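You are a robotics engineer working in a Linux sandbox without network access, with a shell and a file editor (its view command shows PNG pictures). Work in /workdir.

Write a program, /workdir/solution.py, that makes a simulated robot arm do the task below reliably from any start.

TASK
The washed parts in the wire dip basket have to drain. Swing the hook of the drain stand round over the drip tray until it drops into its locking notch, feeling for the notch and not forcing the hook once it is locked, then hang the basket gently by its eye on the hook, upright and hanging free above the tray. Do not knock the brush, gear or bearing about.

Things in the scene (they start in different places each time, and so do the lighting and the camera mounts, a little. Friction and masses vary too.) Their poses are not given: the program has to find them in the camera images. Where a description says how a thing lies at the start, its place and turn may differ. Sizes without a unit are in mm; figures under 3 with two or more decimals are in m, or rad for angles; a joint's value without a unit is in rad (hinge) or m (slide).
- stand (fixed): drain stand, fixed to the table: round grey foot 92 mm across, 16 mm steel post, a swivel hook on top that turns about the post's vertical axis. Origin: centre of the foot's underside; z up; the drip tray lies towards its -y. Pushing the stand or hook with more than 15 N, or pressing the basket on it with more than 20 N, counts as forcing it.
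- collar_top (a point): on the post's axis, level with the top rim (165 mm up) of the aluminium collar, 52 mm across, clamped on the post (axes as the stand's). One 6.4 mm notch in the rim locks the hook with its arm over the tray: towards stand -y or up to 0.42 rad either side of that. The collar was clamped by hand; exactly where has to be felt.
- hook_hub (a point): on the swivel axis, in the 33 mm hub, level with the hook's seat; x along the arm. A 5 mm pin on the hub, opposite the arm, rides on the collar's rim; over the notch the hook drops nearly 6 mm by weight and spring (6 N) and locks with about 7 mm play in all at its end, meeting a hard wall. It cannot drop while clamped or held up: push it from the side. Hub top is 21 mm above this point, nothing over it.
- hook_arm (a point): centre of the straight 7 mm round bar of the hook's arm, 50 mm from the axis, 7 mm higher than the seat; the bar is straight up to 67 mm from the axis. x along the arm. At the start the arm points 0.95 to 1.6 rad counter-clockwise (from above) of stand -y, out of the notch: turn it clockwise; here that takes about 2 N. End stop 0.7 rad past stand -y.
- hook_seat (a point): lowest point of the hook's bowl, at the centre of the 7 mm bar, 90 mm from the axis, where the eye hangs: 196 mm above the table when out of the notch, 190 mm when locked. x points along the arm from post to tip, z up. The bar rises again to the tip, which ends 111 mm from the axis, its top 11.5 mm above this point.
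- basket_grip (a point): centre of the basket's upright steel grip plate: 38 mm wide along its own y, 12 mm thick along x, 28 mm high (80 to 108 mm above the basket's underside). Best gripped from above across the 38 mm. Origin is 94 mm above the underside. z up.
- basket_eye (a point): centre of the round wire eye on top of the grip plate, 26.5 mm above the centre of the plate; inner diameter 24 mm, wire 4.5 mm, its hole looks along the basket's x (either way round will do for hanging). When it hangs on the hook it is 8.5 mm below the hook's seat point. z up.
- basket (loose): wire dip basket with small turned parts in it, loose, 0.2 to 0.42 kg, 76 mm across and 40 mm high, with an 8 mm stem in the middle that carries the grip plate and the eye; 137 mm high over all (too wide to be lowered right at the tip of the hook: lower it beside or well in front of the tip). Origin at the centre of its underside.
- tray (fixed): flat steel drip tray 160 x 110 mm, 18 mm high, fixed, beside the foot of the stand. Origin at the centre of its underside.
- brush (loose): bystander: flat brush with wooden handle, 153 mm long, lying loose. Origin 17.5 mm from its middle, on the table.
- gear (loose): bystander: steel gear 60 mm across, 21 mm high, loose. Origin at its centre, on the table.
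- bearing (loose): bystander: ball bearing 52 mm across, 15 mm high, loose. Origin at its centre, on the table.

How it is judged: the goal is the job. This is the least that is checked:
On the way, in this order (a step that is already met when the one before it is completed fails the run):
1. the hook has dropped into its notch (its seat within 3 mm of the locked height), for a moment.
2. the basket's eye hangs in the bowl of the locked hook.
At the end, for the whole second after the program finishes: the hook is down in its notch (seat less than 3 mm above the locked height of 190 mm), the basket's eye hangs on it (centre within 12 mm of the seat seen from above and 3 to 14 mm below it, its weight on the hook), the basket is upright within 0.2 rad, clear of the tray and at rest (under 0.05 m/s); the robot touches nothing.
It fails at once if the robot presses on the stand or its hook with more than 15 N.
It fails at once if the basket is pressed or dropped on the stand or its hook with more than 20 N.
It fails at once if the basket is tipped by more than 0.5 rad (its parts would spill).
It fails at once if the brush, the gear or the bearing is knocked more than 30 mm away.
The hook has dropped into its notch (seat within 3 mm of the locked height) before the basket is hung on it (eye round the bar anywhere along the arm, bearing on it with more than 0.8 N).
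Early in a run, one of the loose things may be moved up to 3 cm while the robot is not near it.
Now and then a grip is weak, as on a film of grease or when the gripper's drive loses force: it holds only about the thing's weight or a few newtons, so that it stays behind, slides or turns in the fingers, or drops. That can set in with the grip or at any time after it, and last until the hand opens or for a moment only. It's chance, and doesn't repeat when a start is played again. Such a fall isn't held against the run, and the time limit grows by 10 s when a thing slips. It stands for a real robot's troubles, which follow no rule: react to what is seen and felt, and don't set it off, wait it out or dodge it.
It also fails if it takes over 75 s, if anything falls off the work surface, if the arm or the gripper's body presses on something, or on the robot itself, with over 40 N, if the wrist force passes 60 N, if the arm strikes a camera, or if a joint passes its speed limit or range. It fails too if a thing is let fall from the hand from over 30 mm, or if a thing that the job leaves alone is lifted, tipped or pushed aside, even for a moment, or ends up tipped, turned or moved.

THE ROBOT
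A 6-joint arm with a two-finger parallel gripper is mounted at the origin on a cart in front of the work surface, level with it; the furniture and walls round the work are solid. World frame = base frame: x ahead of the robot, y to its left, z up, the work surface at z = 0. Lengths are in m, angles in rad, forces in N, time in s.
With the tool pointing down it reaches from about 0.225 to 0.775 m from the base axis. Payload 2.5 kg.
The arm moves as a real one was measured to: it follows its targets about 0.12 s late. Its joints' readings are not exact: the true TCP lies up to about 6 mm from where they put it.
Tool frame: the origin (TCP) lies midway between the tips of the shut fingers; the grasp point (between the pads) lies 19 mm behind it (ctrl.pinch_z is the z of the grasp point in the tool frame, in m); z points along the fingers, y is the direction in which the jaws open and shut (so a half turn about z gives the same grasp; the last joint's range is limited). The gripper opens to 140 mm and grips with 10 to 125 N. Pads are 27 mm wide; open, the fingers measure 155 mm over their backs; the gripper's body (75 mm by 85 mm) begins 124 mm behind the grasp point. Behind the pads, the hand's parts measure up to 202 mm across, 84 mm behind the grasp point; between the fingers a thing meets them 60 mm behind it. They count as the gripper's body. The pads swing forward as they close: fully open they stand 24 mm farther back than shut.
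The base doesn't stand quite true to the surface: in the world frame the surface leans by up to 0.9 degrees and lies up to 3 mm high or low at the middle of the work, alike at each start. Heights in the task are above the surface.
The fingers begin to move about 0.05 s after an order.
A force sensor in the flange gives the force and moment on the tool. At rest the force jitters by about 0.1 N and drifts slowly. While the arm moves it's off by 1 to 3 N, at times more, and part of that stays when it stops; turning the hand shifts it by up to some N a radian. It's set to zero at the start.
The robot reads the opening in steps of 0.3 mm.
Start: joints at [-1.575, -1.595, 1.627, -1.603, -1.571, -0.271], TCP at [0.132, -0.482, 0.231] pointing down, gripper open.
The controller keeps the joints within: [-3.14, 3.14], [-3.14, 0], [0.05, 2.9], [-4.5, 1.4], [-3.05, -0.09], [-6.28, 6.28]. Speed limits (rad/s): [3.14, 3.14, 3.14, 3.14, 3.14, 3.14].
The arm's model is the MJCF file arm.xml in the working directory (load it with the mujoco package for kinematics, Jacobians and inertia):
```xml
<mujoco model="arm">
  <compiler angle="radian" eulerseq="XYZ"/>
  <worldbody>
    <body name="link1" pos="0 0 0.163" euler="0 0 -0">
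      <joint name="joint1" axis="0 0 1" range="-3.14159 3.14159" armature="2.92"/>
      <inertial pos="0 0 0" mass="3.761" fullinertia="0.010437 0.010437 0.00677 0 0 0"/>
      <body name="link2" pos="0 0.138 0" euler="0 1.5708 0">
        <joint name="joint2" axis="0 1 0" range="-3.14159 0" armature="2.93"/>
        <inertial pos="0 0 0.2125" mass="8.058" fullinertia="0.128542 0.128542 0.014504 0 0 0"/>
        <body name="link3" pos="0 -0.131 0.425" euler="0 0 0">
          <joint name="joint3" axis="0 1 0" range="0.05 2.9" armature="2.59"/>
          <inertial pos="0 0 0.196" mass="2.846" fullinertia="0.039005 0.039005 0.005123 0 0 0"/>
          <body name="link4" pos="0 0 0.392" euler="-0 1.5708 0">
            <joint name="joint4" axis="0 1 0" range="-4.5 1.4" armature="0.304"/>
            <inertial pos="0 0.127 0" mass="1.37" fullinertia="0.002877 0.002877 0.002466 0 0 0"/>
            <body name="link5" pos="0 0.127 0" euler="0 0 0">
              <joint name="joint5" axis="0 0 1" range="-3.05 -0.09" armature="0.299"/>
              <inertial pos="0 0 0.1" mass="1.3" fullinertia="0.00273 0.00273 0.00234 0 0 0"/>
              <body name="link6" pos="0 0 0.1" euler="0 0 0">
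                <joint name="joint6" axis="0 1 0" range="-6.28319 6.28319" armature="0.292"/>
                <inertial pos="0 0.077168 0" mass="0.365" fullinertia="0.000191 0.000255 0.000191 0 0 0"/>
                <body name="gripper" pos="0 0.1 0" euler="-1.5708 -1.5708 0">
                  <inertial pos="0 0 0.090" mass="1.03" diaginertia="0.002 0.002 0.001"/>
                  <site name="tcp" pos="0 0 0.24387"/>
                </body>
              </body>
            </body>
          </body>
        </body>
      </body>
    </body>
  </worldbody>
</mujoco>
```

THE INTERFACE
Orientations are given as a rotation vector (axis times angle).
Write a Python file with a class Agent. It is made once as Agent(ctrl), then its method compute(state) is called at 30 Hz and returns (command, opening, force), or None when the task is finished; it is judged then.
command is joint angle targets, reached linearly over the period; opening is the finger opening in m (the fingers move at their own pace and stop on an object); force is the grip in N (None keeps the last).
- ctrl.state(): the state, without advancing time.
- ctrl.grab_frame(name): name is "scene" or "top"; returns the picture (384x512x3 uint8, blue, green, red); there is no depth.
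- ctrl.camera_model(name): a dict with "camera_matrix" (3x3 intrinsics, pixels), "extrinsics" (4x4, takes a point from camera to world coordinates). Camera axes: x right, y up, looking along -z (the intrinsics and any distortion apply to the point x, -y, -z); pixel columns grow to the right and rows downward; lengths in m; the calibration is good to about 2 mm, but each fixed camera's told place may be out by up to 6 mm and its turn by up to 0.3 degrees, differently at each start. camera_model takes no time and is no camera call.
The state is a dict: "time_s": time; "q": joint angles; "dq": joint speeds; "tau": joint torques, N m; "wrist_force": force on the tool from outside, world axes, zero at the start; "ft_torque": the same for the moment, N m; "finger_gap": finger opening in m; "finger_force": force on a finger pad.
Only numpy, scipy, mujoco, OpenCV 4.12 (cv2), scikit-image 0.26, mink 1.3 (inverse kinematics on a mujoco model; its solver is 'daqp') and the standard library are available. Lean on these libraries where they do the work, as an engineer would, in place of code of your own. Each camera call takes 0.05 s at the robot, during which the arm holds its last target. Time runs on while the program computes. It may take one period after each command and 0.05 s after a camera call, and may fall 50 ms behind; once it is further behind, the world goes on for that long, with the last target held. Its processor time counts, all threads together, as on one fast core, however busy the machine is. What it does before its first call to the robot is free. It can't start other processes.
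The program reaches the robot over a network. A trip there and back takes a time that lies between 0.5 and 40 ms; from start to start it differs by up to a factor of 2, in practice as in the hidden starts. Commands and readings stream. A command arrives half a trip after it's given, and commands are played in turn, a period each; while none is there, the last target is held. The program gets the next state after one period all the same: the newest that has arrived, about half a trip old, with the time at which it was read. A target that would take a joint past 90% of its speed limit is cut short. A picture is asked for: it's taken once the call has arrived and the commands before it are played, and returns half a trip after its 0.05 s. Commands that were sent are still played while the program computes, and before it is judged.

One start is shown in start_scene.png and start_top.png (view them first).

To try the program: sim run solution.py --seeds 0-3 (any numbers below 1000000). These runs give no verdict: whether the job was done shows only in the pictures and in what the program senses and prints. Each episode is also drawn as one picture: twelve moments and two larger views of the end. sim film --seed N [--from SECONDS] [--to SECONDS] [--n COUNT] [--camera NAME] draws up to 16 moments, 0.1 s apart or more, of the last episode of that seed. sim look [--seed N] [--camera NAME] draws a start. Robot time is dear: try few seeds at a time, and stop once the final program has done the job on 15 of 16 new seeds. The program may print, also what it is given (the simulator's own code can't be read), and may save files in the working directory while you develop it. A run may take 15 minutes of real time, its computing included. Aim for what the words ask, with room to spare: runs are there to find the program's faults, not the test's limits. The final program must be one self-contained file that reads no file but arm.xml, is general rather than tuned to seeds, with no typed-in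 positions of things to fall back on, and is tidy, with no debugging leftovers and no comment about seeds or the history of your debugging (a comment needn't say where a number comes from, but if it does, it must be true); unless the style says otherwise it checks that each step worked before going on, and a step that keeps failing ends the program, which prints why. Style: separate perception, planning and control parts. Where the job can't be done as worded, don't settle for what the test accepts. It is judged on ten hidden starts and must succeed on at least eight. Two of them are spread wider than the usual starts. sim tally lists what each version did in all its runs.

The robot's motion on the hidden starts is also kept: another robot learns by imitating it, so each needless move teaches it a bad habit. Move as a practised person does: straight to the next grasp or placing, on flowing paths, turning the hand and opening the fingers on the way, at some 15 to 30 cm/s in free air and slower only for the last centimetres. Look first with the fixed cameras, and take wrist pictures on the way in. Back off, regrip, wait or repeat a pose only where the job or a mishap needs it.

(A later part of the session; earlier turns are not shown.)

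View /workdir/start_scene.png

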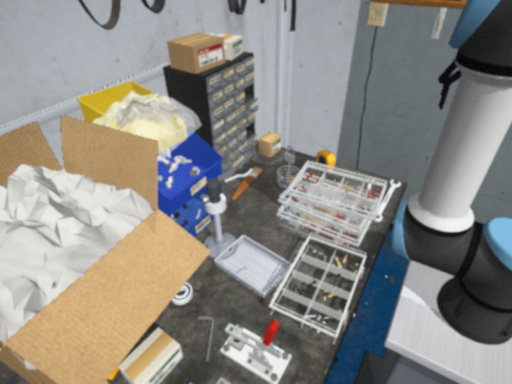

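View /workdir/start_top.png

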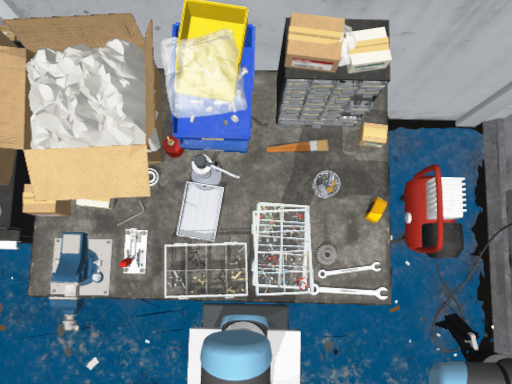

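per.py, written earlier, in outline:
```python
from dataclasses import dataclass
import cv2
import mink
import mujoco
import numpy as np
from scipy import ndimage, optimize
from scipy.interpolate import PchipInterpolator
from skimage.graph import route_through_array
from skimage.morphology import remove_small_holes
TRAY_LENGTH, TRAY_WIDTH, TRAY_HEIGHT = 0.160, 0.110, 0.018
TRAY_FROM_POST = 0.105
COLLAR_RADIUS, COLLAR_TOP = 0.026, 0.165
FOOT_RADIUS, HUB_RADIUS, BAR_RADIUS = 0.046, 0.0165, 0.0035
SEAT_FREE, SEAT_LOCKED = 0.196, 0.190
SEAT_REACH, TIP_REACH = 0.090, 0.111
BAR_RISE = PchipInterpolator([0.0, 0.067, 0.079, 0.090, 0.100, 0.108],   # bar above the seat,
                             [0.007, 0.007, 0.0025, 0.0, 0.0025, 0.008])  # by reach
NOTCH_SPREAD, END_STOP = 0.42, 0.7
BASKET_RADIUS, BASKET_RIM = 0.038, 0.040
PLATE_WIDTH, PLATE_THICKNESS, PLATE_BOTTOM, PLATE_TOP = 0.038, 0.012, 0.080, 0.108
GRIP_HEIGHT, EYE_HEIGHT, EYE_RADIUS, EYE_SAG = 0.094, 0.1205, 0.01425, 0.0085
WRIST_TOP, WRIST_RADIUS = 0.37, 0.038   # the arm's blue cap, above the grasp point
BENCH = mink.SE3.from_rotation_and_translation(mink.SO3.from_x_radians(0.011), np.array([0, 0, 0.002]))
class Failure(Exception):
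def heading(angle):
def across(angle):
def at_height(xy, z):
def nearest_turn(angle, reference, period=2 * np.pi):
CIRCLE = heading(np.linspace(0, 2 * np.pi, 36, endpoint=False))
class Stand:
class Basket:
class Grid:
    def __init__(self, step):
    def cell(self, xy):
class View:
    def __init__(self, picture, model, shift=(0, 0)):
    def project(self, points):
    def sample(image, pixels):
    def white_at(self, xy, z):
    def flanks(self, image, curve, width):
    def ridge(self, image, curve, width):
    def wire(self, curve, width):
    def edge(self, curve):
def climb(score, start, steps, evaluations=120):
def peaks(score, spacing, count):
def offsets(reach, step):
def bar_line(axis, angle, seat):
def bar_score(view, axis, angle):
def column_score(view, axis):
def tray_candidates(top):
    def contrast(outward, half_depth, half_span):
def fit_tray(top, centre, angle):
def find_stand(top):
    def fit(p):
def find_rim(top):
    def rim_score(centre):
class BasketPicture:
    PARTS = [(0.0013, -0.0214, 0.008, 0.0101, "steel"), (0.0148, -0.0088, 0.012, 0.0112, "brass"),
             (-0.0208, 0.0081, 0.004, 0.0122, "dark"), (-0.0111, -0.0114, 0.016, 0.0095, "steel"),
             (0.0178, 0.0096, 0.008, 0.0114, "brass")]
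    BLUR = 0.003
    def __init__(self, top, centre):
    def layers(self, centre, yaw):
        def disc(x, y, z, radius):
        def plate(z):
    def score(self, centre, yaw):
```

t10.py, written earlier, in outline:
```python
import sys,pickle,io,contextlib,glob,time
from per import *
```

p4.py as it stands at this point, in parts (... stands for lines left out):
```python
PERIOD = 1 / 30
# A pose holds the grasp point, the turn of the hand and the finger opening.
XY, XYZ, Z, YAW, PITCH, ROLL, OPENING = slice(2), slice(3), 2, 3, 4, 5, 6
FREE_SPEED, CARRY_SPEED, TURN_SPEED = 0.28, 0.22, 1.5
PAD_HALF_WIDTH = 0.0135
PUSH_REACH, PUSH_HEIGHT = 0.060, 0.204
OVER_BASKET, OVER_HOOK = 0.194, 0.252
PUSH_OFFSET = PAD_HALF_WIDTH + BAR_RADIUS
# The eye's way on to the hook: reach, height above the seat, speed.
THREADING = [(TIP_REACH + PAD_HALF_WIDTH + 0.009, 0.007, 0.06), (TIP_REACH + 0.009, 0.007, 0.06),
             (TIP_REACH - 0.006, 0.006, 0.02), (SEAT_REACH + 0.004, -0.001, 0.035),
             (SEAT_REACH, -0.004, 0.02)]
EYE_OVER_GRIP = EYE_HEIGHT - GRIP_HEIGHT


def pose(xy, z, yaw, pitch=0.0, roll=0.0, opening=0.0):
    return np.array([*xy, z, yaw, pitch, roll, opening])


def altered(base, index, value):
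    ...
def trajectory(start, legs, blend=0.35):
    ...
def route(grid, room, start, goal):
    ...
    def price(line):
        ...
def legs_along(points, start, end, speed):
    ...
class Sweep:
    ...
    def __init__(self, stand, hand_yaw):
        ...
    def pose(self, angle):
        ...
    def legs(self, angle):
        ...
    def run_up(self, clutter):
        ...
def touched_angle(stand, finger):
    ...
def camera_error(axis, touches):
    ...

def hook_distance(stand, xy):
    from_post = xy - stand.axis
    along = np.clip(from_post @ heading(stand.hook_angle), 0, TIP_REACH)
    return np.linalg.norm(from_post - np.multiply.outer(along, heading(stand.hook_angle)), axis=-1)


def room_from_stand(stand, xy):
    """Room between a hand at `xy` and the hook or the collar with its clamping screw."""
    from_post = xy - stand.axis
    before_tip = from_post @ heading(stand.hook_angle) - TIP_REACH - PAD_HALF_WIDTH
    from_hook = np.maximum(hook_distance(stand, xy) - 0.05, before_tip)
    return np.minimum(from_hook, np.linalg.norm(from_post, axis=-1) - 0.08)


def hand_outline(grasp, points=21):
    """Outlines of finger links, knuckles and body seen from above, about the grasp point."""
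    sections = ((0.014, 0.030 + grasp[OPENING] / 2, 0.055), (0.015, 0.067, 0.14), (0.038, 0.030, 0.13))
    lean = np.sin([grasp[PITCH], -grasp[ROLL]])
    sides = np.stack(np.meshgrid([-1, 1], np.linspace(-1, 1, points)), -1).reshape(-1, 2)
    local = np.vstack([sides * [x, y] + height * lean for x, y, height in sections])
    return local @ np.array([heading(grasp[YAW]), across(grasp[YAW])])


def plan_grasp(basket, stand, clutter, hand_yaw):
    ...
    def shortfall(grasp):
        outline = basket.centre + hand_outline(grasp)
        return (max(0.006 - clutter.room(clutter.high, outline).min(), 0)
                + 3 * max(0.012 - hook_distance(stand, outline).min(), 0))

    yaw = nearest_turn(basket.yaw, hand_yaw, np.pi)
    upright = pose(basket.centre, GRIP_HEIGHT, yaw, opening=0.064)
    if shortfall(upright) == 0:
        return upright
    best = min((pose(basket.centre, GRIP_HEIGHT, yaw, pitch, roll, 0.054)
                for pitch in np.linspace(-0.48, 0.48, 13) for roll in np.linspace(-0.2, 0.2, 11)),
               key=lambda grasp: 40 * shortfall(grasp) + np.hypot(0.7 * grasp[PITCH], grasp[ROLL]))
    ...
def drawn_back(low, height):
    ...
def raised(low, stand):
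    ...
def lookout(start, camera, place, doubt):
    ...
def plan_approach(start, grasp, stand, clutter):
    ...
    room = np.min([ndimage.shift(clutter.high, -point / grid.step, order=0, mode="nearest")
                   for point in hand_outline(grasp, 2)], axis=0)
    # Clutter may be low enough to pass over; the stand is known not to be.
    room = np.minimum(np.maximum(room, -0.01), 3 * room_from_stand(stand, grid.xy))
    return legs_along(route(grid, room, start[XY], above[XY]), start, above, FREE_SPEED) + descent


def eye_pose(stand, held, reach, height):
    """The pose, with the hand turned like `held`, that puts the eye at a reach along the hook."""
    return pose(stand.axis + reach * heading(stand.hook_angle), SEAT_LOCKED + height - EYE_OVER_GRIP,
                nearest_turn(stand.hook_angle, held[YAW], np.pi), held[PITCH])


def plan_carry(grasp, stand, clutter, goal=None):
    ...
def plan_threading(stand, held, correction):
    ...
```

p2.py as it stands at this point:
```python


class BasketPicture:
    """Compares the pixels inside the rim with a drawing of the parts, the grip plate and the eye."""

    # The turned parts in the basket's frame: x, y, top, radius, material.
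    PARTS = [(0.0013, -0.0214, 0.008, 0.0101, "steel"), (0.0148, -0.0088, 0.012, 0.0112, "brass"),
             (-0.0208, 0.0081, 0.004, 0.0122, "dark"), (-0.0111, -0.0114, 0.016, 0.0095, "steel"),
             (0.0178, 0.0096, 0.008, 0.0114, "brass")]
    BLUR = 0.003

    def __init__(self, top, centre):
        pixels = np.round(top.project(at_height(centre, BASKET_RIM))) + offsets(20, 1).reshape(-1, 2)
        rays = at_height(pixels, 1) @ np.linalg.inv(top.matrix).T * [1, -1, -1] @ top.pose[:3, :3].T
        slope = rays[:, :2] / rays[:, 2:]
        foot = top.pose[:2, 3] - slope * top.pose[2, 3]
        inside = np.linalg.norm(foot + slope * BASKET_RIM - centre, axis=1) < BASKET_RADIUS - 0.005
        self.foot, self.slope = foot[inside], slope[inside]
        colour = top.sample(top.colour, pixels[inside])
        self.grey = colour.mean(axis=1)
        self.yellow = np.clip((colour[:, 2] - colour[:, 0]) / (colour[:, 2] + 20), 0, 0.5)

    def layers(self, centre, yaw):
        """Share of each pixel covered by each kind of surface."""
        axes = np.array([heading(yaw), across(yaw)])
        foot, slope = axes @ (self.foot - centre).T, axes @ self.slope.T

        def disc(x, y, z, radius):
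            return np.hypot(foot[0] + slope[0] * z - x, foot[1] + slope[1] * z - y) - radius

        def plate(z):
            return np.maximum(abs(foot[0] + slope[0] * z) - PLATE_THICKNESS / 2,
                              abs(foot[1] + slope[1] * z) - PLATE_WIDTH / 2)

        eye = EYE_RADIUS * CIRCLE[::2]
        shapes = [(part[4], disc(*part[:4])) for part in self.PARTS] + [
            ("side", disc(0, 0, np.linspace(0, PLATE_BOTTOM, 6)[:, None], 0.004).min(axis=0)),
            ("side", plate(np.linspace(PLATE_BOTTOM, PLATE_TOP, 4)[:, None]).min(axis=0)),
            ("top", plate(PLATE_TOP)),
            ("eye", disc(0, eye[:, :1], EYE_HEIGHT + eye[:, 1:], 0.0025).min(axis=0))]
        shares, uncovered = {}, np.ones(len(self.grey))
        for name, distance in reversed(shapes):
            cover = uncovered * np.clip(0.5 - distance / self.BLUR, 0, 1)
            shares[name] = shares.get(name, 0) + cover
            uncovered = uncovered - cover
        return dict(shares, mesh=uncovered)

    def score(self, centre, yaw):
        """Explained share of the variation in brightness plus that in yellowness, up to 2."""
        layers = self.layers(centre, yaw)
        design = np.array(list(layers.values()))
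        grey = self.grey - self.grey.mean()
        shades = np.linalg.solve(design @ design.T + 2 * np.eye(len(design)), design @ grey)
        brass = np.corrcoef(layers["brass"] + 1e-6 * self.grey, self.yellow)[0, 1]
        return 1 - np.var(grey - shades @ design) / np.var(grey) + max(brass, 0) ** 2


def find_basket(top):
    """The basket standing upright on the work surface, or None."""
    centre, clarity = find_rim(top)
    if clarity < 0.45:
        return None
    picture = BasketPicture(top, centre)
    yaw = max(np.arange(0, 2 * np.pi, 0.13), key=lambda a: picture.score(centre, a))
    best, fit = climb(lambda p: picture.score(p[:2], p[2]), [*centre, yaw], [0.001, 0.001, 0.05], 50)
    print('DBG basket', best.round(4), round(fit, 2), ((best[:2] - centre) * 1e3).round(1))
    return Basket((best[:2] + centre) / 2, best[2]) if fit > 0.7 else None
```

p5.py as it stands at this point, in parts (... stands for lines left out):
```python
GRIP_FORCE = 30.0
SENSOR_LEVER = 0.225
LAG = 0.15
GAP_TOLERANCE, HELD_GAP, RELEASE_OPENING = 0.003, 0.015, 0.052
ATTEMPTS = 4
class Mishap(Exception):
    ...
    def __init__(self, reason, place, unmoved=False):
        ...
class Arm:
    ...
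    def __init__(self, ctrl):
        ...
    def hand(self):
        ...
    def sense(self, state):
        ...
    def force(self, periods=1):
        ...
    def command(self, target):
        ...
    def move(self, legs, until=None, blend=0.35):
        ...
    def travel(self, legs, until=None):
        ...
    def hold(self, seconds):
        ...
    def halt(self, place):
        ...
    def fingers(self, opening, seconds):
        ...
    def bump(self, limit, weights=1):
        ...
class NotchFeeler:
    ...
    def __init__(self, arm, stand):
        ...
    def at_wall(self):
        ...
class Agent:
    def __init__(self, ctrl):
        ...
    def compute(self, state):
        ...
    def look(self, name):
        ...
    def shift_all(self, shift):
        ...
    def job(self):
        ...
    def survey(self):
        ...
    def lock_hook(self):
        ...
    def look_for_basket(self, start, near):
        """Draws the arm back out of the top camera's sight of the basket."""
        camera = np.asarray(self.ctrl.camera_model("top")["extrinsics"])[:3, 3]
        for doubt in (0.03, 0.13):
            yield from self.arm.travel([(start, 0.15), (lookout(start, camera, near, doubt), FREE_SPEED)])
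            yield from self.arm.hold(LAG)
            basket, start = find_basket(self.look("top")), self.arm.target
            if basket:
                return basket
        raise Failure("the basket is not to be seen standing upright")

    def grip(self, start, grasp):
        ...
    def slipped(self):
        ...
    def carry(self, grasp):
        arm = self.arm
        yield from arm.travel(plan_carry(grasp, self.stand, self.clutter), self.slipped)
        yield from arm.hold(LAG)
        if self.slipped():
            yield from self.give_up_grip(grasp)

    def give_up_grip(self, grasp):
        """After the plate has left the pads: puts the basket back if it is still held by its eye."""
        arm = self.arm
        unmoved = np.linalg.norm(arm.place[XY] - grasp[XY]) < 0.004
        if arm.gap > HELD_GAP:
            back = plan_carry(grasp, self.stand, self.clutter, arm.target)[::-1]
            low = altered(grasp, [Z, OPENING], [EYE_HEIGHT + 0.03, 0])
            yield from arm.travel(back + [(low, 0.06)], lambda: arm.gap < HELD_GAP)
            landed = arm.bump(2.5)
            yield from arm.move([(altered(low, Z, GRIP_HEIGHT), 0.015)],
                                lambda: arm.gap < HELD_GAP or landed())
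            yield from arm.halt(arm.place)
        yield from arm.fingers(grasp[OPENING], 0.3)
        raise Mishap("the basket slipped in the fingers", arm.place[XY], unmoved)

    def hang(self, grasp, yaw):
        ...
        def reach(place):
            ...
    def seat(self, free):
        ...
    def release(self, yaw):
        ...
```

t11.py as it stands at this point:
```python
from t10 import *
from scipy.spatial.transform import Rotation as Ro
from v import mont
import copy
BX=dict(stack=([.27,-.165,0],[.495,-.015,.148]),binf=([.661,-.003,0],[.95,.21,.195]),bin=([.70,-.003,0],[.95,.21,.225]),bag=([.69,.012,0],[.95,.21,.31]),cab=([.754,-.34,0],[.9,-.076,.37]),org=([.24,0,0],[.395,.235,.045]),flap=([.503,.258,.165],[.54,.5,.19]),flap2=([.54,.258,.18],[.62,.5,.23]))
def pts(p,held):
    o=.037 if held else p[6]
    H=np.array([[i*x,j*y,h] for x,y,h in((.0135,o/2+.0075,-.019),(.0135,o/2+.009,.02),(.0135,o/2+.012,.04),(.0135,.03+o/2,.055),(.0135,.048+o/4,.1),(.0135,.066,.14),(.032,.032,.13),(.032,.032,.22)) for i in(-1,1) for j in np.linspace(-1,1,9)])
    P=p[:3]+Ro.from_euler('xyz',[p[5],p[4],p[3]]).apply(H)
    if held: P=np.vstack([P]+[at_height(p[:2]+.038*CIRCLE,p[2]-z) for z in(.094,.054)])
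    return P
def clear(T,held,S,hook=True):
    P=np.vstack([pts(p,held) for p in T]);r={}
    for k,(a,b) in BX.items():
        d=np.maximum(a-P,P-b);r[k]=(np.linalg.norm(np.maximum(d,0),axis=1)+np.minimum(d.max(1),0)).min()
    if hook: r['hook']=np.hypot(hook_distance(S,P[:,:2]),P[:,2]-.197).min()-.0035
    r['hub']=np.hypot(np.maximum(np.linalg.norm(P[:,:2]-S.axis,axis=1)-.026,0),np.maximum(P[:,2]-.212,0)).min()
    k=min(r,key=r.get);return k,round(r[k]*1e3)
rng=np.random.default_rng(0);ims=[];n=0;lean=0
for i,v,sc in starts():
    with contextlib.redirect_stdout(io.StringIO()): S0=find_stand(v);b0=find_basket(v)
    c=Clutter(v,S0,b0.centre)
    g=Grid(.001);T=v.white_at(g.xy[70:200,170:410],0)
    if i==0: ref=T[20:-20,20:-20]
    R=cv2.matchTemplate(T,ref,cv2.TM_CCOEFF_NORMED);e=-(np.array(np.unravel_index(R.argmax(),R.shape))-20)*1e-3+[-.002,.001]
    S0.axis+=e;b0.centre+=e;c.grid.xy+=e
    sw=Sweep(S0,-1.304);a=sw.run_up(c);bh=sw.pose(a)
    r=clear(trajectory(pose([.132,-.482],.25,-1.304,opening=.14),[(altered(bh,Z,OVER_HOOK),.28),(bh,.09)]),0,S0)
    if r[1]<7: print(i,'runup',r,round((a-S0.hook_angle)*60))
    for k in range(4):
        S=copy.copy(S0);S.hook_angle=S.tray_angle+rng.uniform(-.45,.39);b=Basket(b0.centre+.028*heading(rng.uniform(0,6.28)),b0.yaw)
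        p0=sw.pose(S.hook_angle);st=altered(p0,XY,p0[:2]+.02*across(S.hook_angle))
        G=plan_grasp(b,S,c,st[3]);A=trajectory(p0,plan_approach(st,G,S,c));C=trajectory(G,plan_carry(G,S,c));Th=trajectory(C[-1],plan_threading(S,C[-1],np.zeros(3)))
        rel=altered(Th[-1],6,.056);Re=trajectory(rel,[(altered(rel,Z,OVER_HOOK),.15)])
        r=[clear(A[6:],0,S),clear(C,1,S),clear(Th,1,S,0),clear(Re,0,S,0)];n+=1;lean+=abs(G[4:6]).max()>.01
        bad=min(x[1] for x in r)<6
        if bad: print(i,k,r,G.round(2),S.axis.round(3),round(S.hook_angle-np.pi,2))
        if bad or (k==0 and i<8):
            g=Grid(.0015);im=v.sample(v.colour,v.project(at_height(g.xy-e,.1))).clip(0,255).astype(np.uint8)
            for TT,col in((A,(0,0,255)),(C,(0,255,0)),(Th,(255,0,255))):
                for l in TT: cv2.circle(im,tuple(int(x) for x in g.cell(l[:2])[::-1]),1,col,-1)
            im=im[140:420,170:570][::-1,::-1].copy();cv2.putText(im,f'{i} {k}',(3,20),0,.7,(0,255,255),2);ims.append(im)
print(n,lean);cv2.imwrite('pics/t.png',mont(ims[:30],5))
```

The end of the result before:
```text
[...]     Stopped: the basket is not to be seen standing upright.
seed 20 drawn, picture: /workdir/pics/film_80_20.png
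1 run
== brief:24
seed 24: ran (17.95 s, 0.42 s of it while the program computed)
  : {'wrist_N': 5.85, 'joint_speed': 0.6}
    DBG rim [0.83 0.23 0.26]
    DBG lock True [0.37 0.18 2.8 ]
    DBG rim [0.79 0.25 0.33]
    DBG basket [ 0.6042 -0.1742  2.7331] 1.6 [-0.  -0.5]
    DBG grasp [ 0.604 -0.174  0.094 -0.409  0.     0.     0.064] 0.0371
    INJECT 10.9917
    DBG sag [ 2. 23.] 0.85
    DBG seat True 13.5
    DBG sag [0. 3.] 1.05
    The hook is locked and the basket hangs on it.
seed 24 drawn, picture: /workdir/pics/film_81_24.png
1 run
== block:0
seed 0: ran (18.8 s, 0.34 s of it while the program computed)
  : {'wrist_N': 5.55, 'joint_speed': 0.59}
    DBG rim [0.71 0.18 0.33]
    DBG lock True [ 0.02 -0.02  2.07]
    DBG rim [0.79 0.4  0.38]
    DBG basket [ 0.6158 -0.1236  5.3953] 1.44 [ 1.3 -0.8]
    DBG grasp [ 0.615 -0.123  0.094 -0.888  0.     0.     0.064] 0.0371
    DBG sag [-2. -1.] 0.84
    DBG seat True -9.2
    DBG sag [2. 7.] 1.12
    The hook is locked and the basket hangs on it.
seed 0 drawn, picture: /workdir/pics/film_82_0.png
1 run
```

```bash
cd /workdir; python3 a.py 25 0; cat > t12.py <<'E'
import pickle
from per import *
np.set_printoptions(suppress=True,linewidth=200,precision=3)
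L,P,st=pickle.load(open('cap/r25.pkl','rb'));print(np.array(L)[-22:-4]);print(st)
L,P,st=pickle.load(open('cap/r20.pkl','rb'));pickle.dump((L,P,st),open('cap/tray20.pkl','wb'))
im=np.hstack([cv2.resize(p[2][120:280,130:290],None,fx=6,fy=6,interpolation=cv2.INTER_CUBIC)[150:750] for p in P[-2:]])
cv2.imwrite('pics/t.png',np.vstack([cv2.imread('pics/t.png'),im]))
E
python3 t12.py
```

View /workdir/pics/t.png

```text
[[ 14.625   0.435   0.083   0.171  -0.416   0.48    0.      0.      0.463   0.058   0.17    4.926  -2.477  -2.811   0.984   0.36    0.039  29.604]
 [ 14.658   0.432   0.089   0.171  -0.416   0.48    0.      0.      0.457   0.062   0.17    4.892  -2.434  -3.09   -0.23   -0.053   0.039  29.606]
 [ 14.692   0.43    0.095   0.171  -0.416   0.48    0.      0.      0.451   0.067   0.17    4.722  -2.393  -1.196  -1.035  -0.63    0.039  29.6  ]
 [ 14.725   0.43    0.102   0.171  -0.416   0.48    0.      0.      0.446   0.072   0.17    4.588  -2.419  -2.144  -0.669  -1.009   0.039  29.599]
 [ 14.758   0.431   0.109   0.171  -0.416   0.48    0.      0.      0.442   0.077   0.17    4.436  -2.391  -2.629  -1.246  -0.167   0.039  29.596]
 [ 14.792   0.432   0.115   0.171  -0.416   0.48    0.      0.      0.438   0.082   0.17    4.251  -2.502  -3.039  -1.659  -0.41    0.039  29.606]
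 [ 14.825   0.435   0.121   0.171  -0.416   0.48    0.      0.      0.435   0.088   0.171   4.123  -2.413  -3.087  -1.466  -0.663   0.039  29.601]
 [ 14.858   0.438   0.127   0.171  -0.416   0.48    0.      0.      0.433   0.094   0.171   4.012  -2.279  -2.572  -1.083  -0.638   0.039  29.596]
 [ 14.892   0.441   0.131   0.171  -0.416   0.48    0.      0.      0.432   0.1     0.171   3.957  -2.214  -1.575  -1.394   0.84    0.039  29.595]
 [ 14.925   0.444   0.135   0.171  -0.416   0.48    0.      0.      0.433   0.107   0.171   4.117  -1.957  -1.968  -1.079   0.085   0.039  29.595]
 [ 14.958   0.447   0.137   0.171  -0.416   0.48    0.      0.      0.434   0.113   0.171   4.359  -1.846  -0.665  -0.231   1.313   0.039  29.59 ]
 [ 14.992   0.449   0.139   0.171  -0.416   0.48    0.      0.      0.436   0.118   0.171   4.222  -5.423  -1.754  -0.42   -1.787   0.039  32.764]
 [ 15.025   0.45    0.14    0.171  -0.416   0.48    0.      0.      0.438   0.123   0.171   1.937 -10.342  -3.61   -2.168  -6.663   0.039  37.388]
 [ 15.058   0.451   0.141   0.171  -0.416   0.48    0.      0.      0.44    0.127   0.17   -2.401 -13.359  -2.477  -6.339  -9.486   0.039  41.843]
 [ 15.092   0.451   0.141   0.171  -0.416   0.48    0.      0.      0.443   0.131   0.17   -7.242 -15.286  -1.291 -11.261 -11.028   0.039  45.663]
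 [ 15.125   0.451   0.141   0.171  -0.416   0.48    0.      0.      0.444   0.134   0.17  -11.777 -16.425  -0.946 -14.262 -12.388   0.039  48.742]
 [ 15.158   0.44    0.127   0.17   -0.416   0.48    0.      0.      0.446   0.136   0.17  -15.999 -17.488   0.13  -17.568 -13.562   0.039  51.466]
 [ 15.192   0.44    0.127   0.17   -0.416   0.48    0.      0.      0.447   0.137   0.17  -19.27  -18.269   1.18  -20.633 -15.063   0.039  53.514]]
{'axis': array([0.573, 0.087]), 'tray_angle': np.float64(3.101592653589793), 'hook_angle': np.float64(2.725491834592329)}
```

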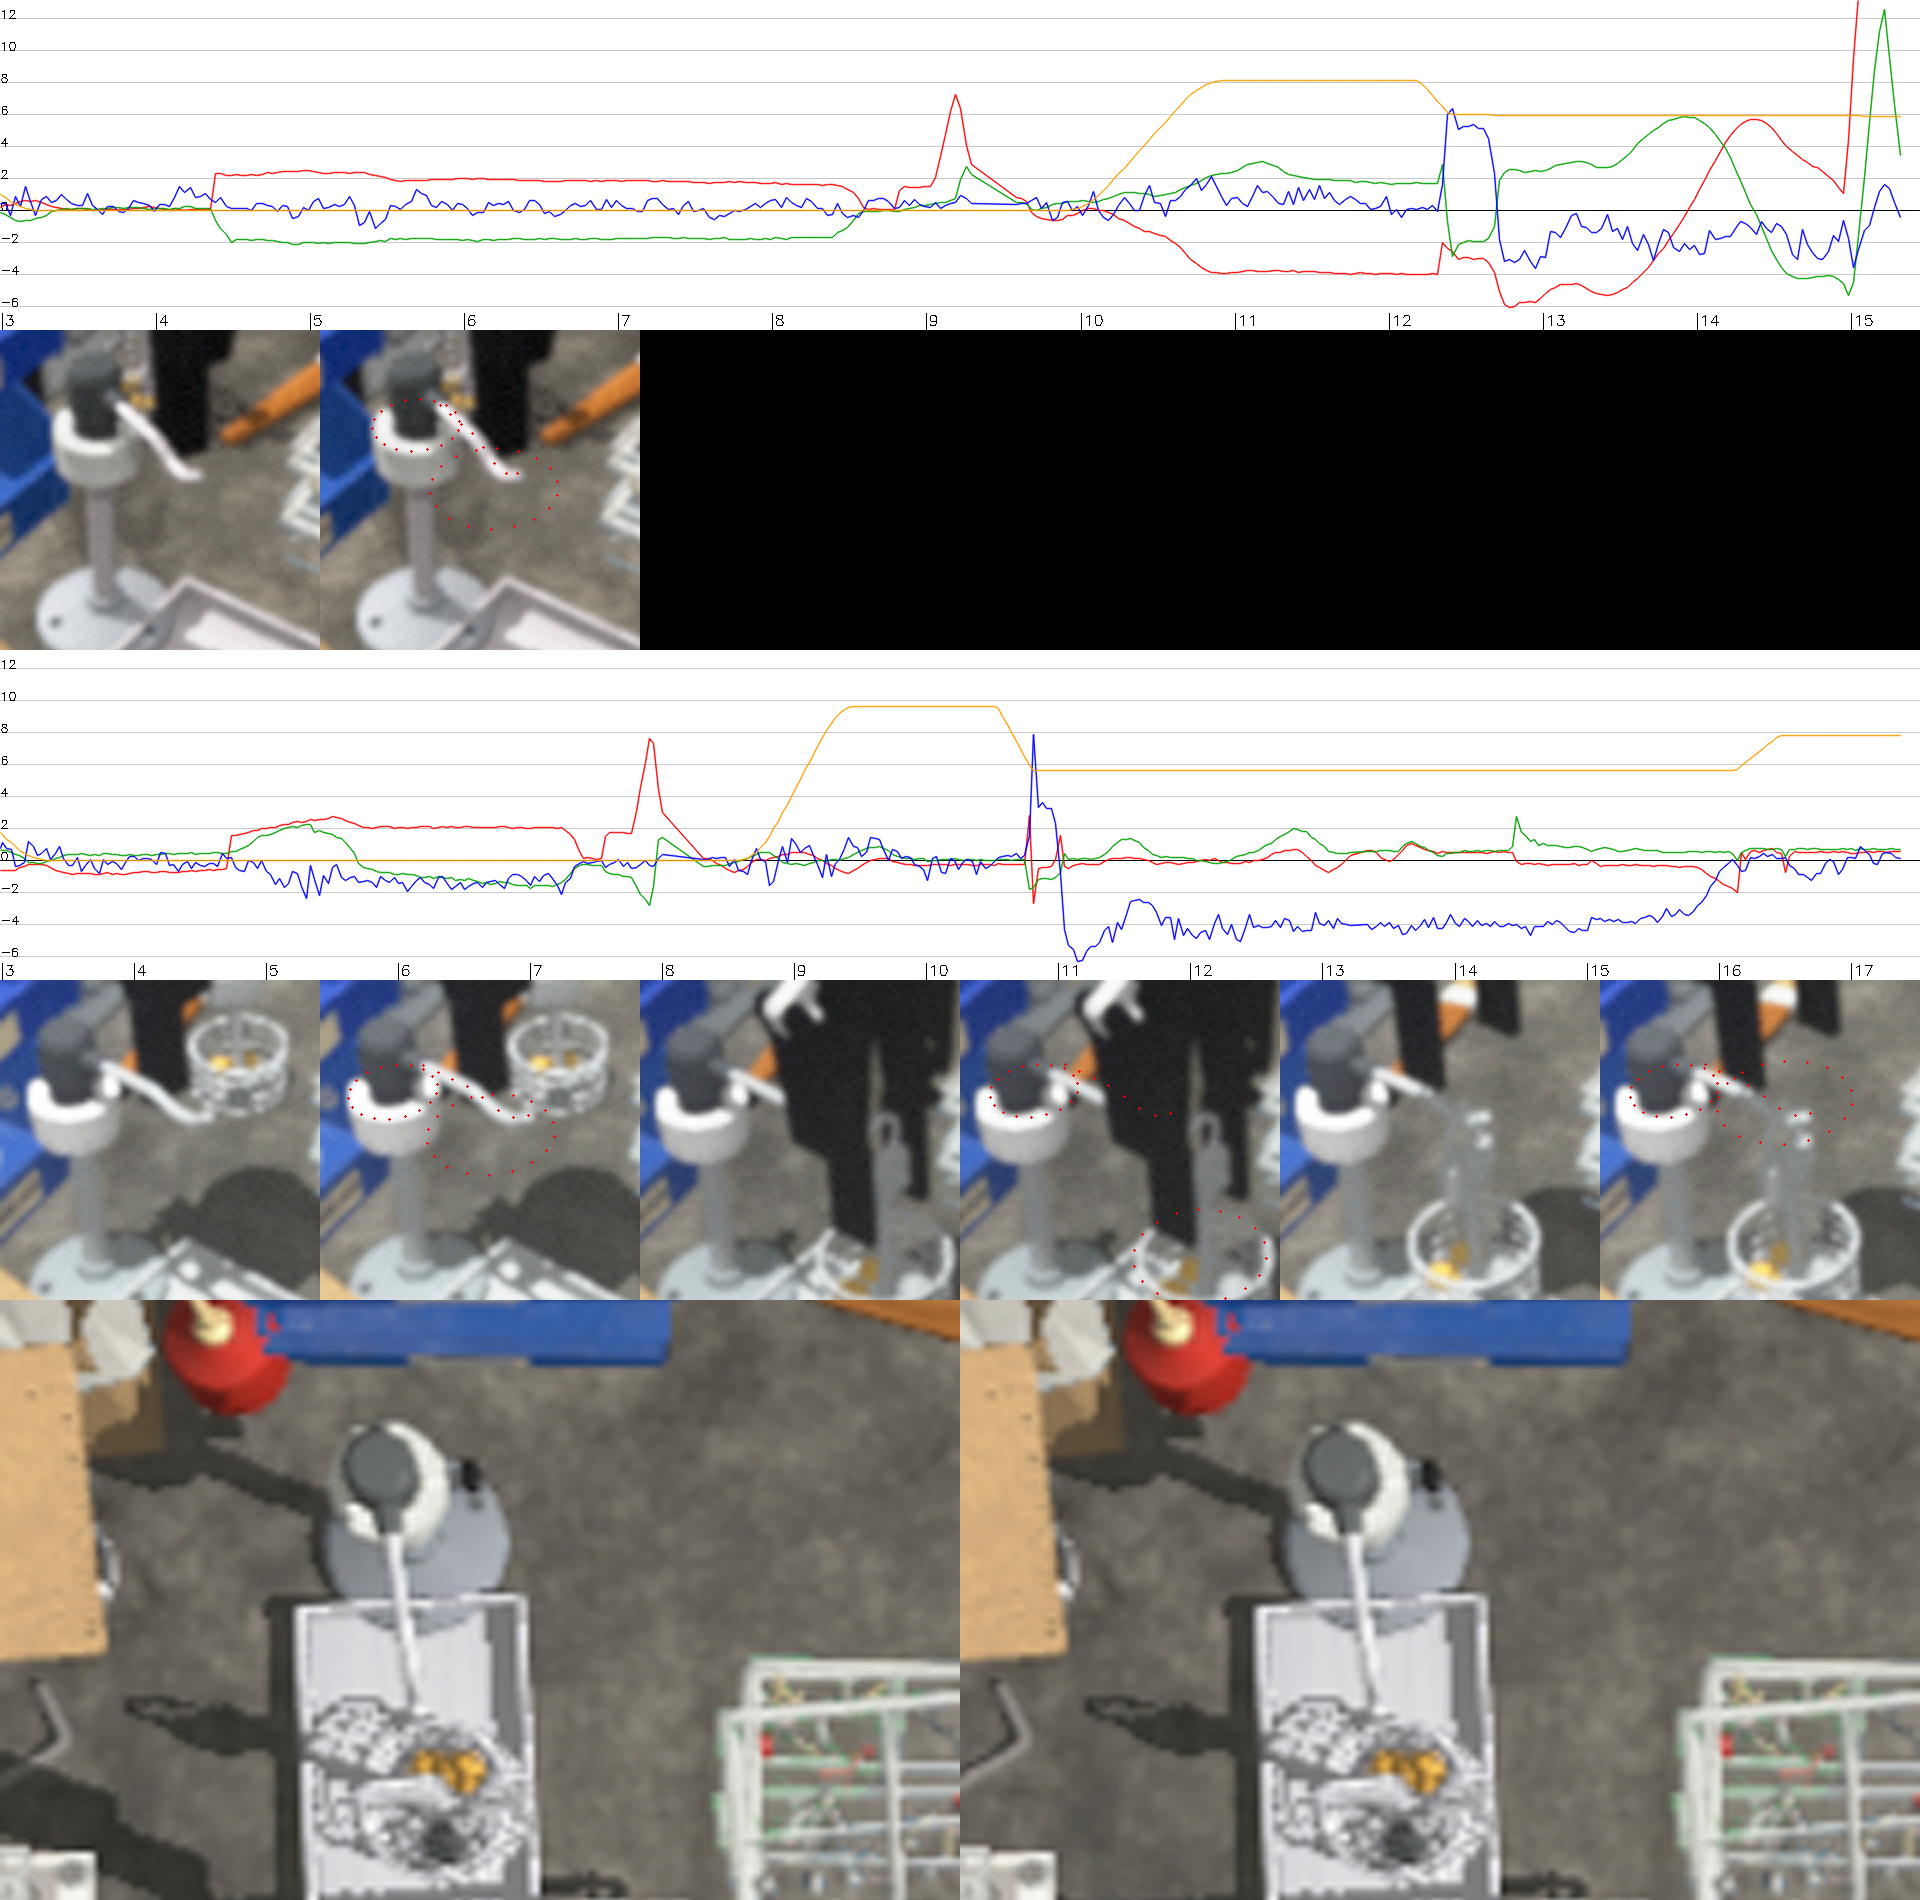

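```bash
cd /workdir; python3 - <<'E'
def rep(s,a,b):
    assert a in s,a
    return s.replace(a,b)
s=open('p4.py').read()
s=rep(s,'key=lambda grasp: 40 * shortfall(grasp) + np.hypot(0.7 * grasp[PITCH], grasp[ROLL]))','key=lambda g: 40 * shortfall(g) + abs(g[ROLL]) + 0.4 * abs(g[PITCH]) + 2 * g[PITCH] ** 2)')
a=s.index('def room_from_stand');b=s.index('def hand_outline')
s=s[:a]+'''def room_from_stand(stand, xy, overhang=0.0):
    """Room between a hand at `xy` and the hook or the collar with its clamping screw."""
    from_post = xy - stand.axis
    before_tip = from_post @ heading(stand.hook_angle) - TIP_REACH - PAD_HALF_WIDTH - overhang
    beside = hook_distance(stand, xy - overhang * heading(stand.hook_angle)) - 0.042
    return np.minimum(np.maximum(beside, before_tip), np.linalg.norm(from_post, axis=-1) - 0.075)


'''+s[b:]
a=s.index('def eye_pose')
s=s[:a]+'''def overhang_at_hook(stand, held):
    """How much nearer the post the fingers of a leaning hand are at the height of the hook."""
    inward = np.sign(np.cos(held[YAW] - stand.hook_angle)) * held[PITCH]
    return 0.04 * max(np.tan(inward), 0)


def plan_threading(stand, held, correction=0.0):
    """Legs that lead the eye from before the tip, over it and down the bar to above the seat."""
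    entry = TIP_REACH + PAD_HALF_WIDTH + 0.013 + overhang_at_hook(stand, held)
    yaw = nearest_turn(stand.hook_angle, held[YAW], np.pi)
    legs = []
    for reach, over_seat, speed in ((entry, 0.007, 0.07), (TIP_REACH + 0.009, 0.007, 0.07),
                                    (TIP_REACH - 0.006, 0.006, 0.02), (SEAT_REACH + 0.004, -0.001, 0.035),
                                    (SEAT_REACH, -0.004, 0.02)):
        eye = at_height(stand.axis + reach * heading(stand.hook_angle), SEAT_LOCKED + over_seat) + correction
        legs.append((pose(eye[XY], eye[Z] - EYE_OVER_GRIP, yaw, held[PITCH]), speed))
    return legs


def plan_carry(grasp, goal, stand, clutter):
    """Legs that lift the basket and take it round the clutter and the hook to `goal`."""
    lifted = altered(drawn_back(grasp, goal[Z]), OPENING, 0)
    room = np.minimum(clutter.low - BASKET_RADIUS,
                      room_from_stand(stand, clutter.grid.xy, overhang_at_hook(stand, grasp)))
    return legs_along(route(clutter.grid, room, lifted[XY], goal[XY]), lifted, goal, CARRY_SPEED)
'''
a=s.index("# The eye's way");b=s.index('EYE_OVER_GRIP =')
s=s[:a]+s[b:]
open('p4.py','w').write(s)

s=open('p2.py').read()
a=s.index('def find_basket')
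s=s[:a]+'''def find_basket(top):
    """The basket standing upright on the bench, or None."""
    centre, clarity = find_rim(top)
    if clarity < 0.45:
        return None
    picture = BasketPicture(top, centre)
    yaw = max(np.arange(0, 2 * np.pi, 0.13), key=lambda a: picture.score(centre, a))
    best, fit = picture.refine(centre, yaw)
    print('DBG basket', best.round(4), round(fit, 2), ((best[:2] - centre) * 1e3).round(1))
    return Basket((best[:2] + centre) / 2, best[2]) if fit > 0.9 else None


def find_basket_by_parts(top, near):
    """The basket found by its brass parts, for where its rim does not stand out, or None."""
    grid = Grid(0.0025)
    blobs, _ = ndimage.label(top.sample(top.yellow, top.project(at_height(grid.xy, 0.01))) > 0.6)
    spots = [grid.xy[box][blobs[box] == i + 1] for i, box in enumerate(ndimage.find_objects(blobs))]
    spots = [s.mean(axis=0) for s in sorted(spots, key=len, reverse=True)
             if 4 < len(s) < 200 and np.linalg.norm(s.mean(axis=0) - near) < 0.12]
    brass = np.mean([part[0] for part in BasketPicture.PARTS if part[4] == "brass"])
    guesses = [(spot - brass * heading(yaw), yaw) for spot in spots[:3] for yaw in np.arange(0, 2 * np.pi, 0.2)]
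    guesses.sort(key=lambda guess: -BasketPicture(top, guess[0]).score(*guess))
    found, least = None, 0.9
    for centre, yaw in guesses[:6]:
        for _ in range(2):
            best, fit = BasketPicture(top, centre).refine(centre, yaw)
            centre, yaw = best[:2], best[2]
        if fit > least:
            found, least = Basket(centre, yaw), fit
    print('DBG parts', found, round(least, 2))
    return found
'''
s=rep(s,'''max(brass, 0) ** 2
''','''max(brass, 0) ** 2

    def refine(self, centre, yaw):
        return climb(lambda p: self.score(p[:2], p[2]), [*centre, yaw], [0.0015, 0.0015, 0.07], 50)
''')
open('p2.py','w').write(s)

s=open('p5.py').read()
s=rep(s,'''            basket, start = find_basket(self.look("top")), self.arm.target
''','''            top, start = self.look("top"), self.arm.target
            basket = find_basket(top) or find_basket_by_parts(top, near)
''')
s=rep(s,'''        yield from arm.travel(plan_carry(grasp, self.stand, self.clutter), self.slipped)''','''        entry, _ = plan_threading(self.stand, grasp)[0]
        yield from arm.travel(plan_carry(grasp, entry, self.stand, self.clutter), self.slipped)''')
s=rep(s,'plan_carry(grasp, self.stand, self.clutter, arm.target)','plan_carry(grasp, arm.target, self.stand, self.clutter)')
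s=rep(s,'unmoved = np.linalg.norm(arm.place[XY] - grasp[XY]) < 0.004','unmoved = np.linalg.norm(arm.place[XY] - grasp[XY]) < 0.004')
open('p5.py','w').write(s)
E
cat p0.py p1.py p2.py p3.py p4.py p5.py > per.py; sed -i 's/plan_carry(G,S,c)/plan_carry(G,plan_threading(S,G)[0][0],S,c)/; s/6,.056/6,.052/' t11.py; python3 t11.py | cut -c1-150
cat > t13.py <<'E'
from t10 import *
P=pickle.load(open('cap/tray20.pkl','rb'))[1];t=time.time();find_basket_by_parts(View(*P[-1][2:5]),np.array([.45,.12]));print(time.time()-t)
E=[]
for i,v,sc in starts():
    with contextlib.redirect_stdout(io.StringIO()): b=find_basket(v);c=find_basket_by_parts(v,b.centre+.03)
    E.append((i,None) if c is None else (i,round(np.linalg.norm(b.centre-c.centre)*1e3),round(np.degrees(nearest_turn(c.yaw-b.yaw,0)))))
print(E)
L=np.array(pickle.load(open('cap/r22.pkl','rb'))[0]);np.set_printoptions(suppress=True,linewidth=200,precision=3);k=np.argmax(L[:,17]>20);print(L[k:k+110:3][:,[0,1,2,3,8,9,10,13,16,17]])
E
python3 t13.py
```

```text
1 2 [('binf', 3), ('binf', 10), ('hub', 26), ('hub', 50)] [ 0.65 -0.07  0.09  0.1   0.    0.    0.06] [0.591 0.17 ] 0.44
3 1 [('cab', 7), ('hook', 3), ('hub', 26), ('hub', 51)] [ 0.69 -0.11  0.09 -1.34  0.    0.04  0.05] [0.572 0.118] 0.39
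7 3 [('hook', 26), ('hook', 11), ('flap2', 2), ('flap2', -3)] [ 0.6  -0.27  0.09 -0.86  0.    0.    0.06] [0.587 0.178] -0.45
12 0 [('cab', 25), ('hook', 11), ('flap', 8), ('flap', 1)] [ 0.67 -0.14  0.09 -1.88  0.    0.04  0.05] [0.578 0.18 ] -0.48
13 0 [('hook', 27), ('hook', 11), ('flap2', 10), ('flap2', 5)] [ 0.52 -0.29  0.09 -1.43  0.    0.    0.06] [0.599 0.174] -0.36
13 2 [('hook', 26), ('flap', 1), ('flap2', -5), ('flap2', -3)] [ 0.54 -0.31  0.09 -1.43  0.    0.    0.06] [0.599 0.174] -0.55
14 2 [('binf', 9), ('hook', 4), ('hub', 26), ('hub', 51)] [ 0.7  -0.06  0.09 -0.49  0.    0.2   0.05] [0.597 0.129] 0.5
15 2 [('hook', 27), ('hook', 11), ('flap2', 10), ('flap2', 5)] [ 0.57 -0.19  0.09 -0.61  0.    0.    0.06] [0.593 0.171] -0.41
103 2 [('hook', 27), ('hook', 3), ('stack', 23), ('stack', 48)] [ 0.59 -0.2   0.09 -0.64  0.    0.    0.06] [0.577 0.112] 0.49
103 3 [('hook', 27), ('hook', 3), ('hub', 26), ('hub', 50)] [ 0.6  -0.21  0.09 -0.64  0.    0.    0.06] [0.577 0.112] 0.43
106 0 [('hook', 27), ('hook', 4), ('hub', 26), ('hub', 50)] [ 0.69 -0.16  0.09 -0.09  0.    0.    0.06] [0.602 0.094] 0.07
106 1 [('hook', 27), ('hook', 3), ('hub', 26), ('hub', 50)] [ 0.66 -0.18  0.09 -0.09  0.    0.    0.06] [0.602 0.094] 0.29
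106 2 [('hook', 27), ('hook', 3), ('hub', 26), ('hub', 50)] [ 0.66 -0.12  0.09 -0.09  0.    0.    0.06] [0.602 0.094] 0.23
111 0 [('hook', 27), ('hook', 3), ('hub', 26), ('hub', 50)] [ 0.56 -0.21  0.09 -1.44  0.    0.    0.06] [0.575 0.107] 0.38
111 1 [('hook', 27), ('hook', 3), ('hub', 26), ('stack', 49)] [ 0.59 -0.24  0.09 -1.44  0.    0.    0.06] [0.575 0.107] 0.42
111 2 [('hook', 27), ('hook', 3), ('hub', 26), ('stack', 49)] [ 0.6  -0.19  0.09 -1.44  0.    0.    0.06] [0.575 0.107] 0.42
118 0 [('hook', 27), ('flap', 2), ('flap2', -3), ('flap2', -5)] [ 0.59 -0.07  0.09 -0.86  0.    0.    0.06] [0.603 0.18 ] -0.42
118 1 [('binf', 5), ('binf', 9), ('hub', 26), ('flap2', 37)] [ 0.63 -0.05  0.09 -0.86  0.08  0.04  0.05] [0.603 0.18 ] 0.15
122 2 [('hook', 27), ('hook', 4), ('hub', 26), ('hub', 50)] [ 0.6  -0.15  0.09 -0.44  0.    0.    0.06] [0.598 0.103] 0.24
125 2 [('cab', 1), ('cab', 0), ('hub', 26), ('hub', 45)] [ 0.72 -0.14  0.09 -2.43  0.32  0.2   0.05] [0.599 0.141] -0.12
127 0 [('binf', 4), ('binf', 3), ('hub', 26), ('hub', 46)] [ 0.62  0.01  0.09 -0.7  -0.24  0.2   0.05] [0.572 0.113] 0.25
127 2 [('binf', 1), ('binf', 1), ('hub', 26), ('hub', 45)] [ 0.62 -0.01  0.09 -0.7  -0.32  0.2   0.05] [0.572 0.113] 0.07
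127 3 [('binf', 11), ('stack', 1), ('stack', 19), ('hub', 48)] [ 0.61  0.02  0.09 -0.7  -0.16  0.04  0.05] [0.572 0.113] 0.52
129 0 [('hook', 27), ('hook', 3), ('hub', 26), ('hub', 50)] [ 0.58 -0.29  0.09 -2.33  0.    0.    0.06] [0.581 0.118] 0.39
130 0 [('binf', 5), ('hook', 3), ('hub', 26), ('stack', 49)] [ 0.63 -0.07  0.09 -0.26  0.    0.    0.06] [0.583 0.099] 0.33
26 3 [('hook', 27), ('hook', 3), ('hub', 26), ('hub', 51)] [ 0.65 -0.11  0.09 -1.87  0.    0.    0.06] [0.586 0.112] 0.4
256 40
DBG parts Basket(centre=array([0.4825139 , 0.11328014]), yaw=np.float64(3.0903060920335217)) 1.19
0.45064592361450195
[(0, 1, 0), (1, 0, 0), (2, 0, 0), (3, 0, 0), (4, 0, 0), (5, 0, 0), (6, 0, 0), (7, 79, 176), (8, None), (9, 0, 0), (10, 0, 0), (11, 0, 0), (12, 0, 0), (13, 0, 0), (14, 0, 0), (15, 0, 0), (100, 0, 0), (101, 118, 4), (102, 0, 0), (103, 132, 175), (104, 0, 0), (105, 83, 112), (106, 0, 0), (107, 0, 0), (108, 127, -170), (109, 119, -96), (110, 0, 0), (111, 123, 25), (112, 0, 0), (113, 0, 0), (114, 0, 0), (115, 110, 66), (116, 0, 0), (117, 0, 0), (118, 0, 0), (119, 0, 0), (120, 0, 0), (121, 1, 0), (122, 104, 142), (123, 132, -165), (124, 0, 0), (125, 0, 0), (126, 0, 0), (127, None), (128, 0, 0), (129, 109, -114), (130, 0, 0), (131, 1, 0), (132, 121, 142), (133, 0, 0), (134, 0, 0), (135, 92, -171), (136, 139, 95), (137, 105, -168), (138, 1, 0), (139, 1, 0), (20, 1, 0), (21, 0, 0), (22, 0, 0), (23, 1, 0), (24, 0, 0), (25, 0, 0), (26, 0, 0), (27, 0, 0)]
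[[12.642  0.56  -0.265  0.094  0.56  -0.266  0.094  0.308  0.037 29.739]
 [12.742  0.56  -0.265  0.095  0.56  -0.266  0.094  2.416  0.037 30.034]
 [12.842  0.56  -0.265  0.103  0.56  -0.266  0.094 -1.361  0.037 29.623]
 [12.942  0.56  -0.265  0.12   0.559 -0.265  0.098 -1.848  0.038  6.851]
 [13.042  0.56  -0.265  0.141  0.559 -0.265  0.109 -2.15   0.038  5.371]
 [13.142  0.56  -0.261  0.159  0.56  -0.265  0.127 -1.888  0.038  3.123]
 [13.242  0.56  -0.261  0.159  0.56  -0.264  0.147  1.418  0.031  1.897]
 [13.342  0.56  -0.261  0.159  0.561 -0.262  0.158 14.32   0.014  9.275]
 [13.442  0.56  -0.261  0.159  0.561 -0.262  0.16   9.527  0.005  4.88 ]
 [13.542  0.56  -0.261  0.159  0.561 -0.262  0.16   8.953  0.005  4.749]
 [13.642  0.56  -0.261  0.159  0.561 -0.262  0.16   9.234  0.005  4.773]
 [13.742  0.56  -0.261  0.159  0.56  -0.261  0.16   2.073  0.015  0.796]
 [13.842  0.56  -0.261  0.159  0.56  -0.261  0.159 -0.14   0.035  0.   ]
 [13.942  0.56  -0.261  0.159  0.56  -0.261  0.159  0.196  0.055  0.   ]
 [14.042  0.56  -0.262  0.153  0.56  -0.261  0.159  0.453  0.064  0.   ]
 [14.142  0.56  -0.263  0.142  0.56  -0.262  0.157  1.244  0.064  0.   ]
 [14.242  0.56  -0.264  0.127  0.56  -0.262  0.149  1.239  0.064  0.   ]
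 [14.342  0.56  -0.265  0.115  0.56  -0.263  0.137 -0.105  0.064  0.   ]
 [14.442  0.56  -0.265  0.105  0.56  -0.264  0.124  0.023  0.064  0.   ]
 [14.542  0.56  -0.265  0.098  0.56  -0.265  0.112 -0.16   0.064  0.   ]
 [14.642  0.56  -0.265  0.095  0.56  -0.265  0.103 -0.209  0.064  0.   ]
 [14.742  0.56  -0.265  0.094  0.56  -0.265  0.097 -0.563  0.064  0.   ]
 [14.842  0.56  -0.265  0.094  0.56  -0.265  0.095 -0.16   0.064  0.   ]
 [14.942  0.56  -0.265  0.094  0.56  -0.265  0.094  0.184  0.058  0.   ]
 [15.042  0.56  -0.265  0.094  0.56  -0.265  0.094  0.212  0.048  0.   ]
 [15.142  0.56  -0.265  0.094  0.56  -0.265  0.094  7.802  0.038  9.266]
 [15.242  0.56  -0.265  0.094  0.56  -0.266  0.094  2.95   0.037 30.072]
 [15.342  0.56  -0.265  0.099  0.56  -0.266  0.094  0.153  0.037 29.884]
 [15.442  0.56  -0.265  0.113  0.559 -0.265  0.096 -4.099  0.037 29.61 ]
 [15.542  0.56  -0.265  0.134  0.559 -0.265  0.104 -4.31   0.037 29.615]
 [15.642  0.56  -0.263  0.154  0.559 -0.265  0.12  -3.792  0.037 29.615]
 [15.742  0.561 -0.254  0.167  0.56  -0.265  0.14  -2.347  0.037 29.616]
 [15.842  0.563 -0.236  0.17   0.56  -0.26   0.157 -1.721  0.037 29.621]
 [15.942  0.565 -0.214  0.171  0.562 -0.248  0.167 -1.389  0.037 29.621]
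 [16.042  0.567 -0.192  0.171  0.563 -0.228  0.17  -2.808  0.037 29.618]
 [16.142  0.569 -0.17   0.171  0.565 -0.207  0.17  -2.656  0.037 29.617]
 [16.242  0.571 -0.148  0.171  0.568 -0.185  0.17  -2.919  0.037 29.625]]
```

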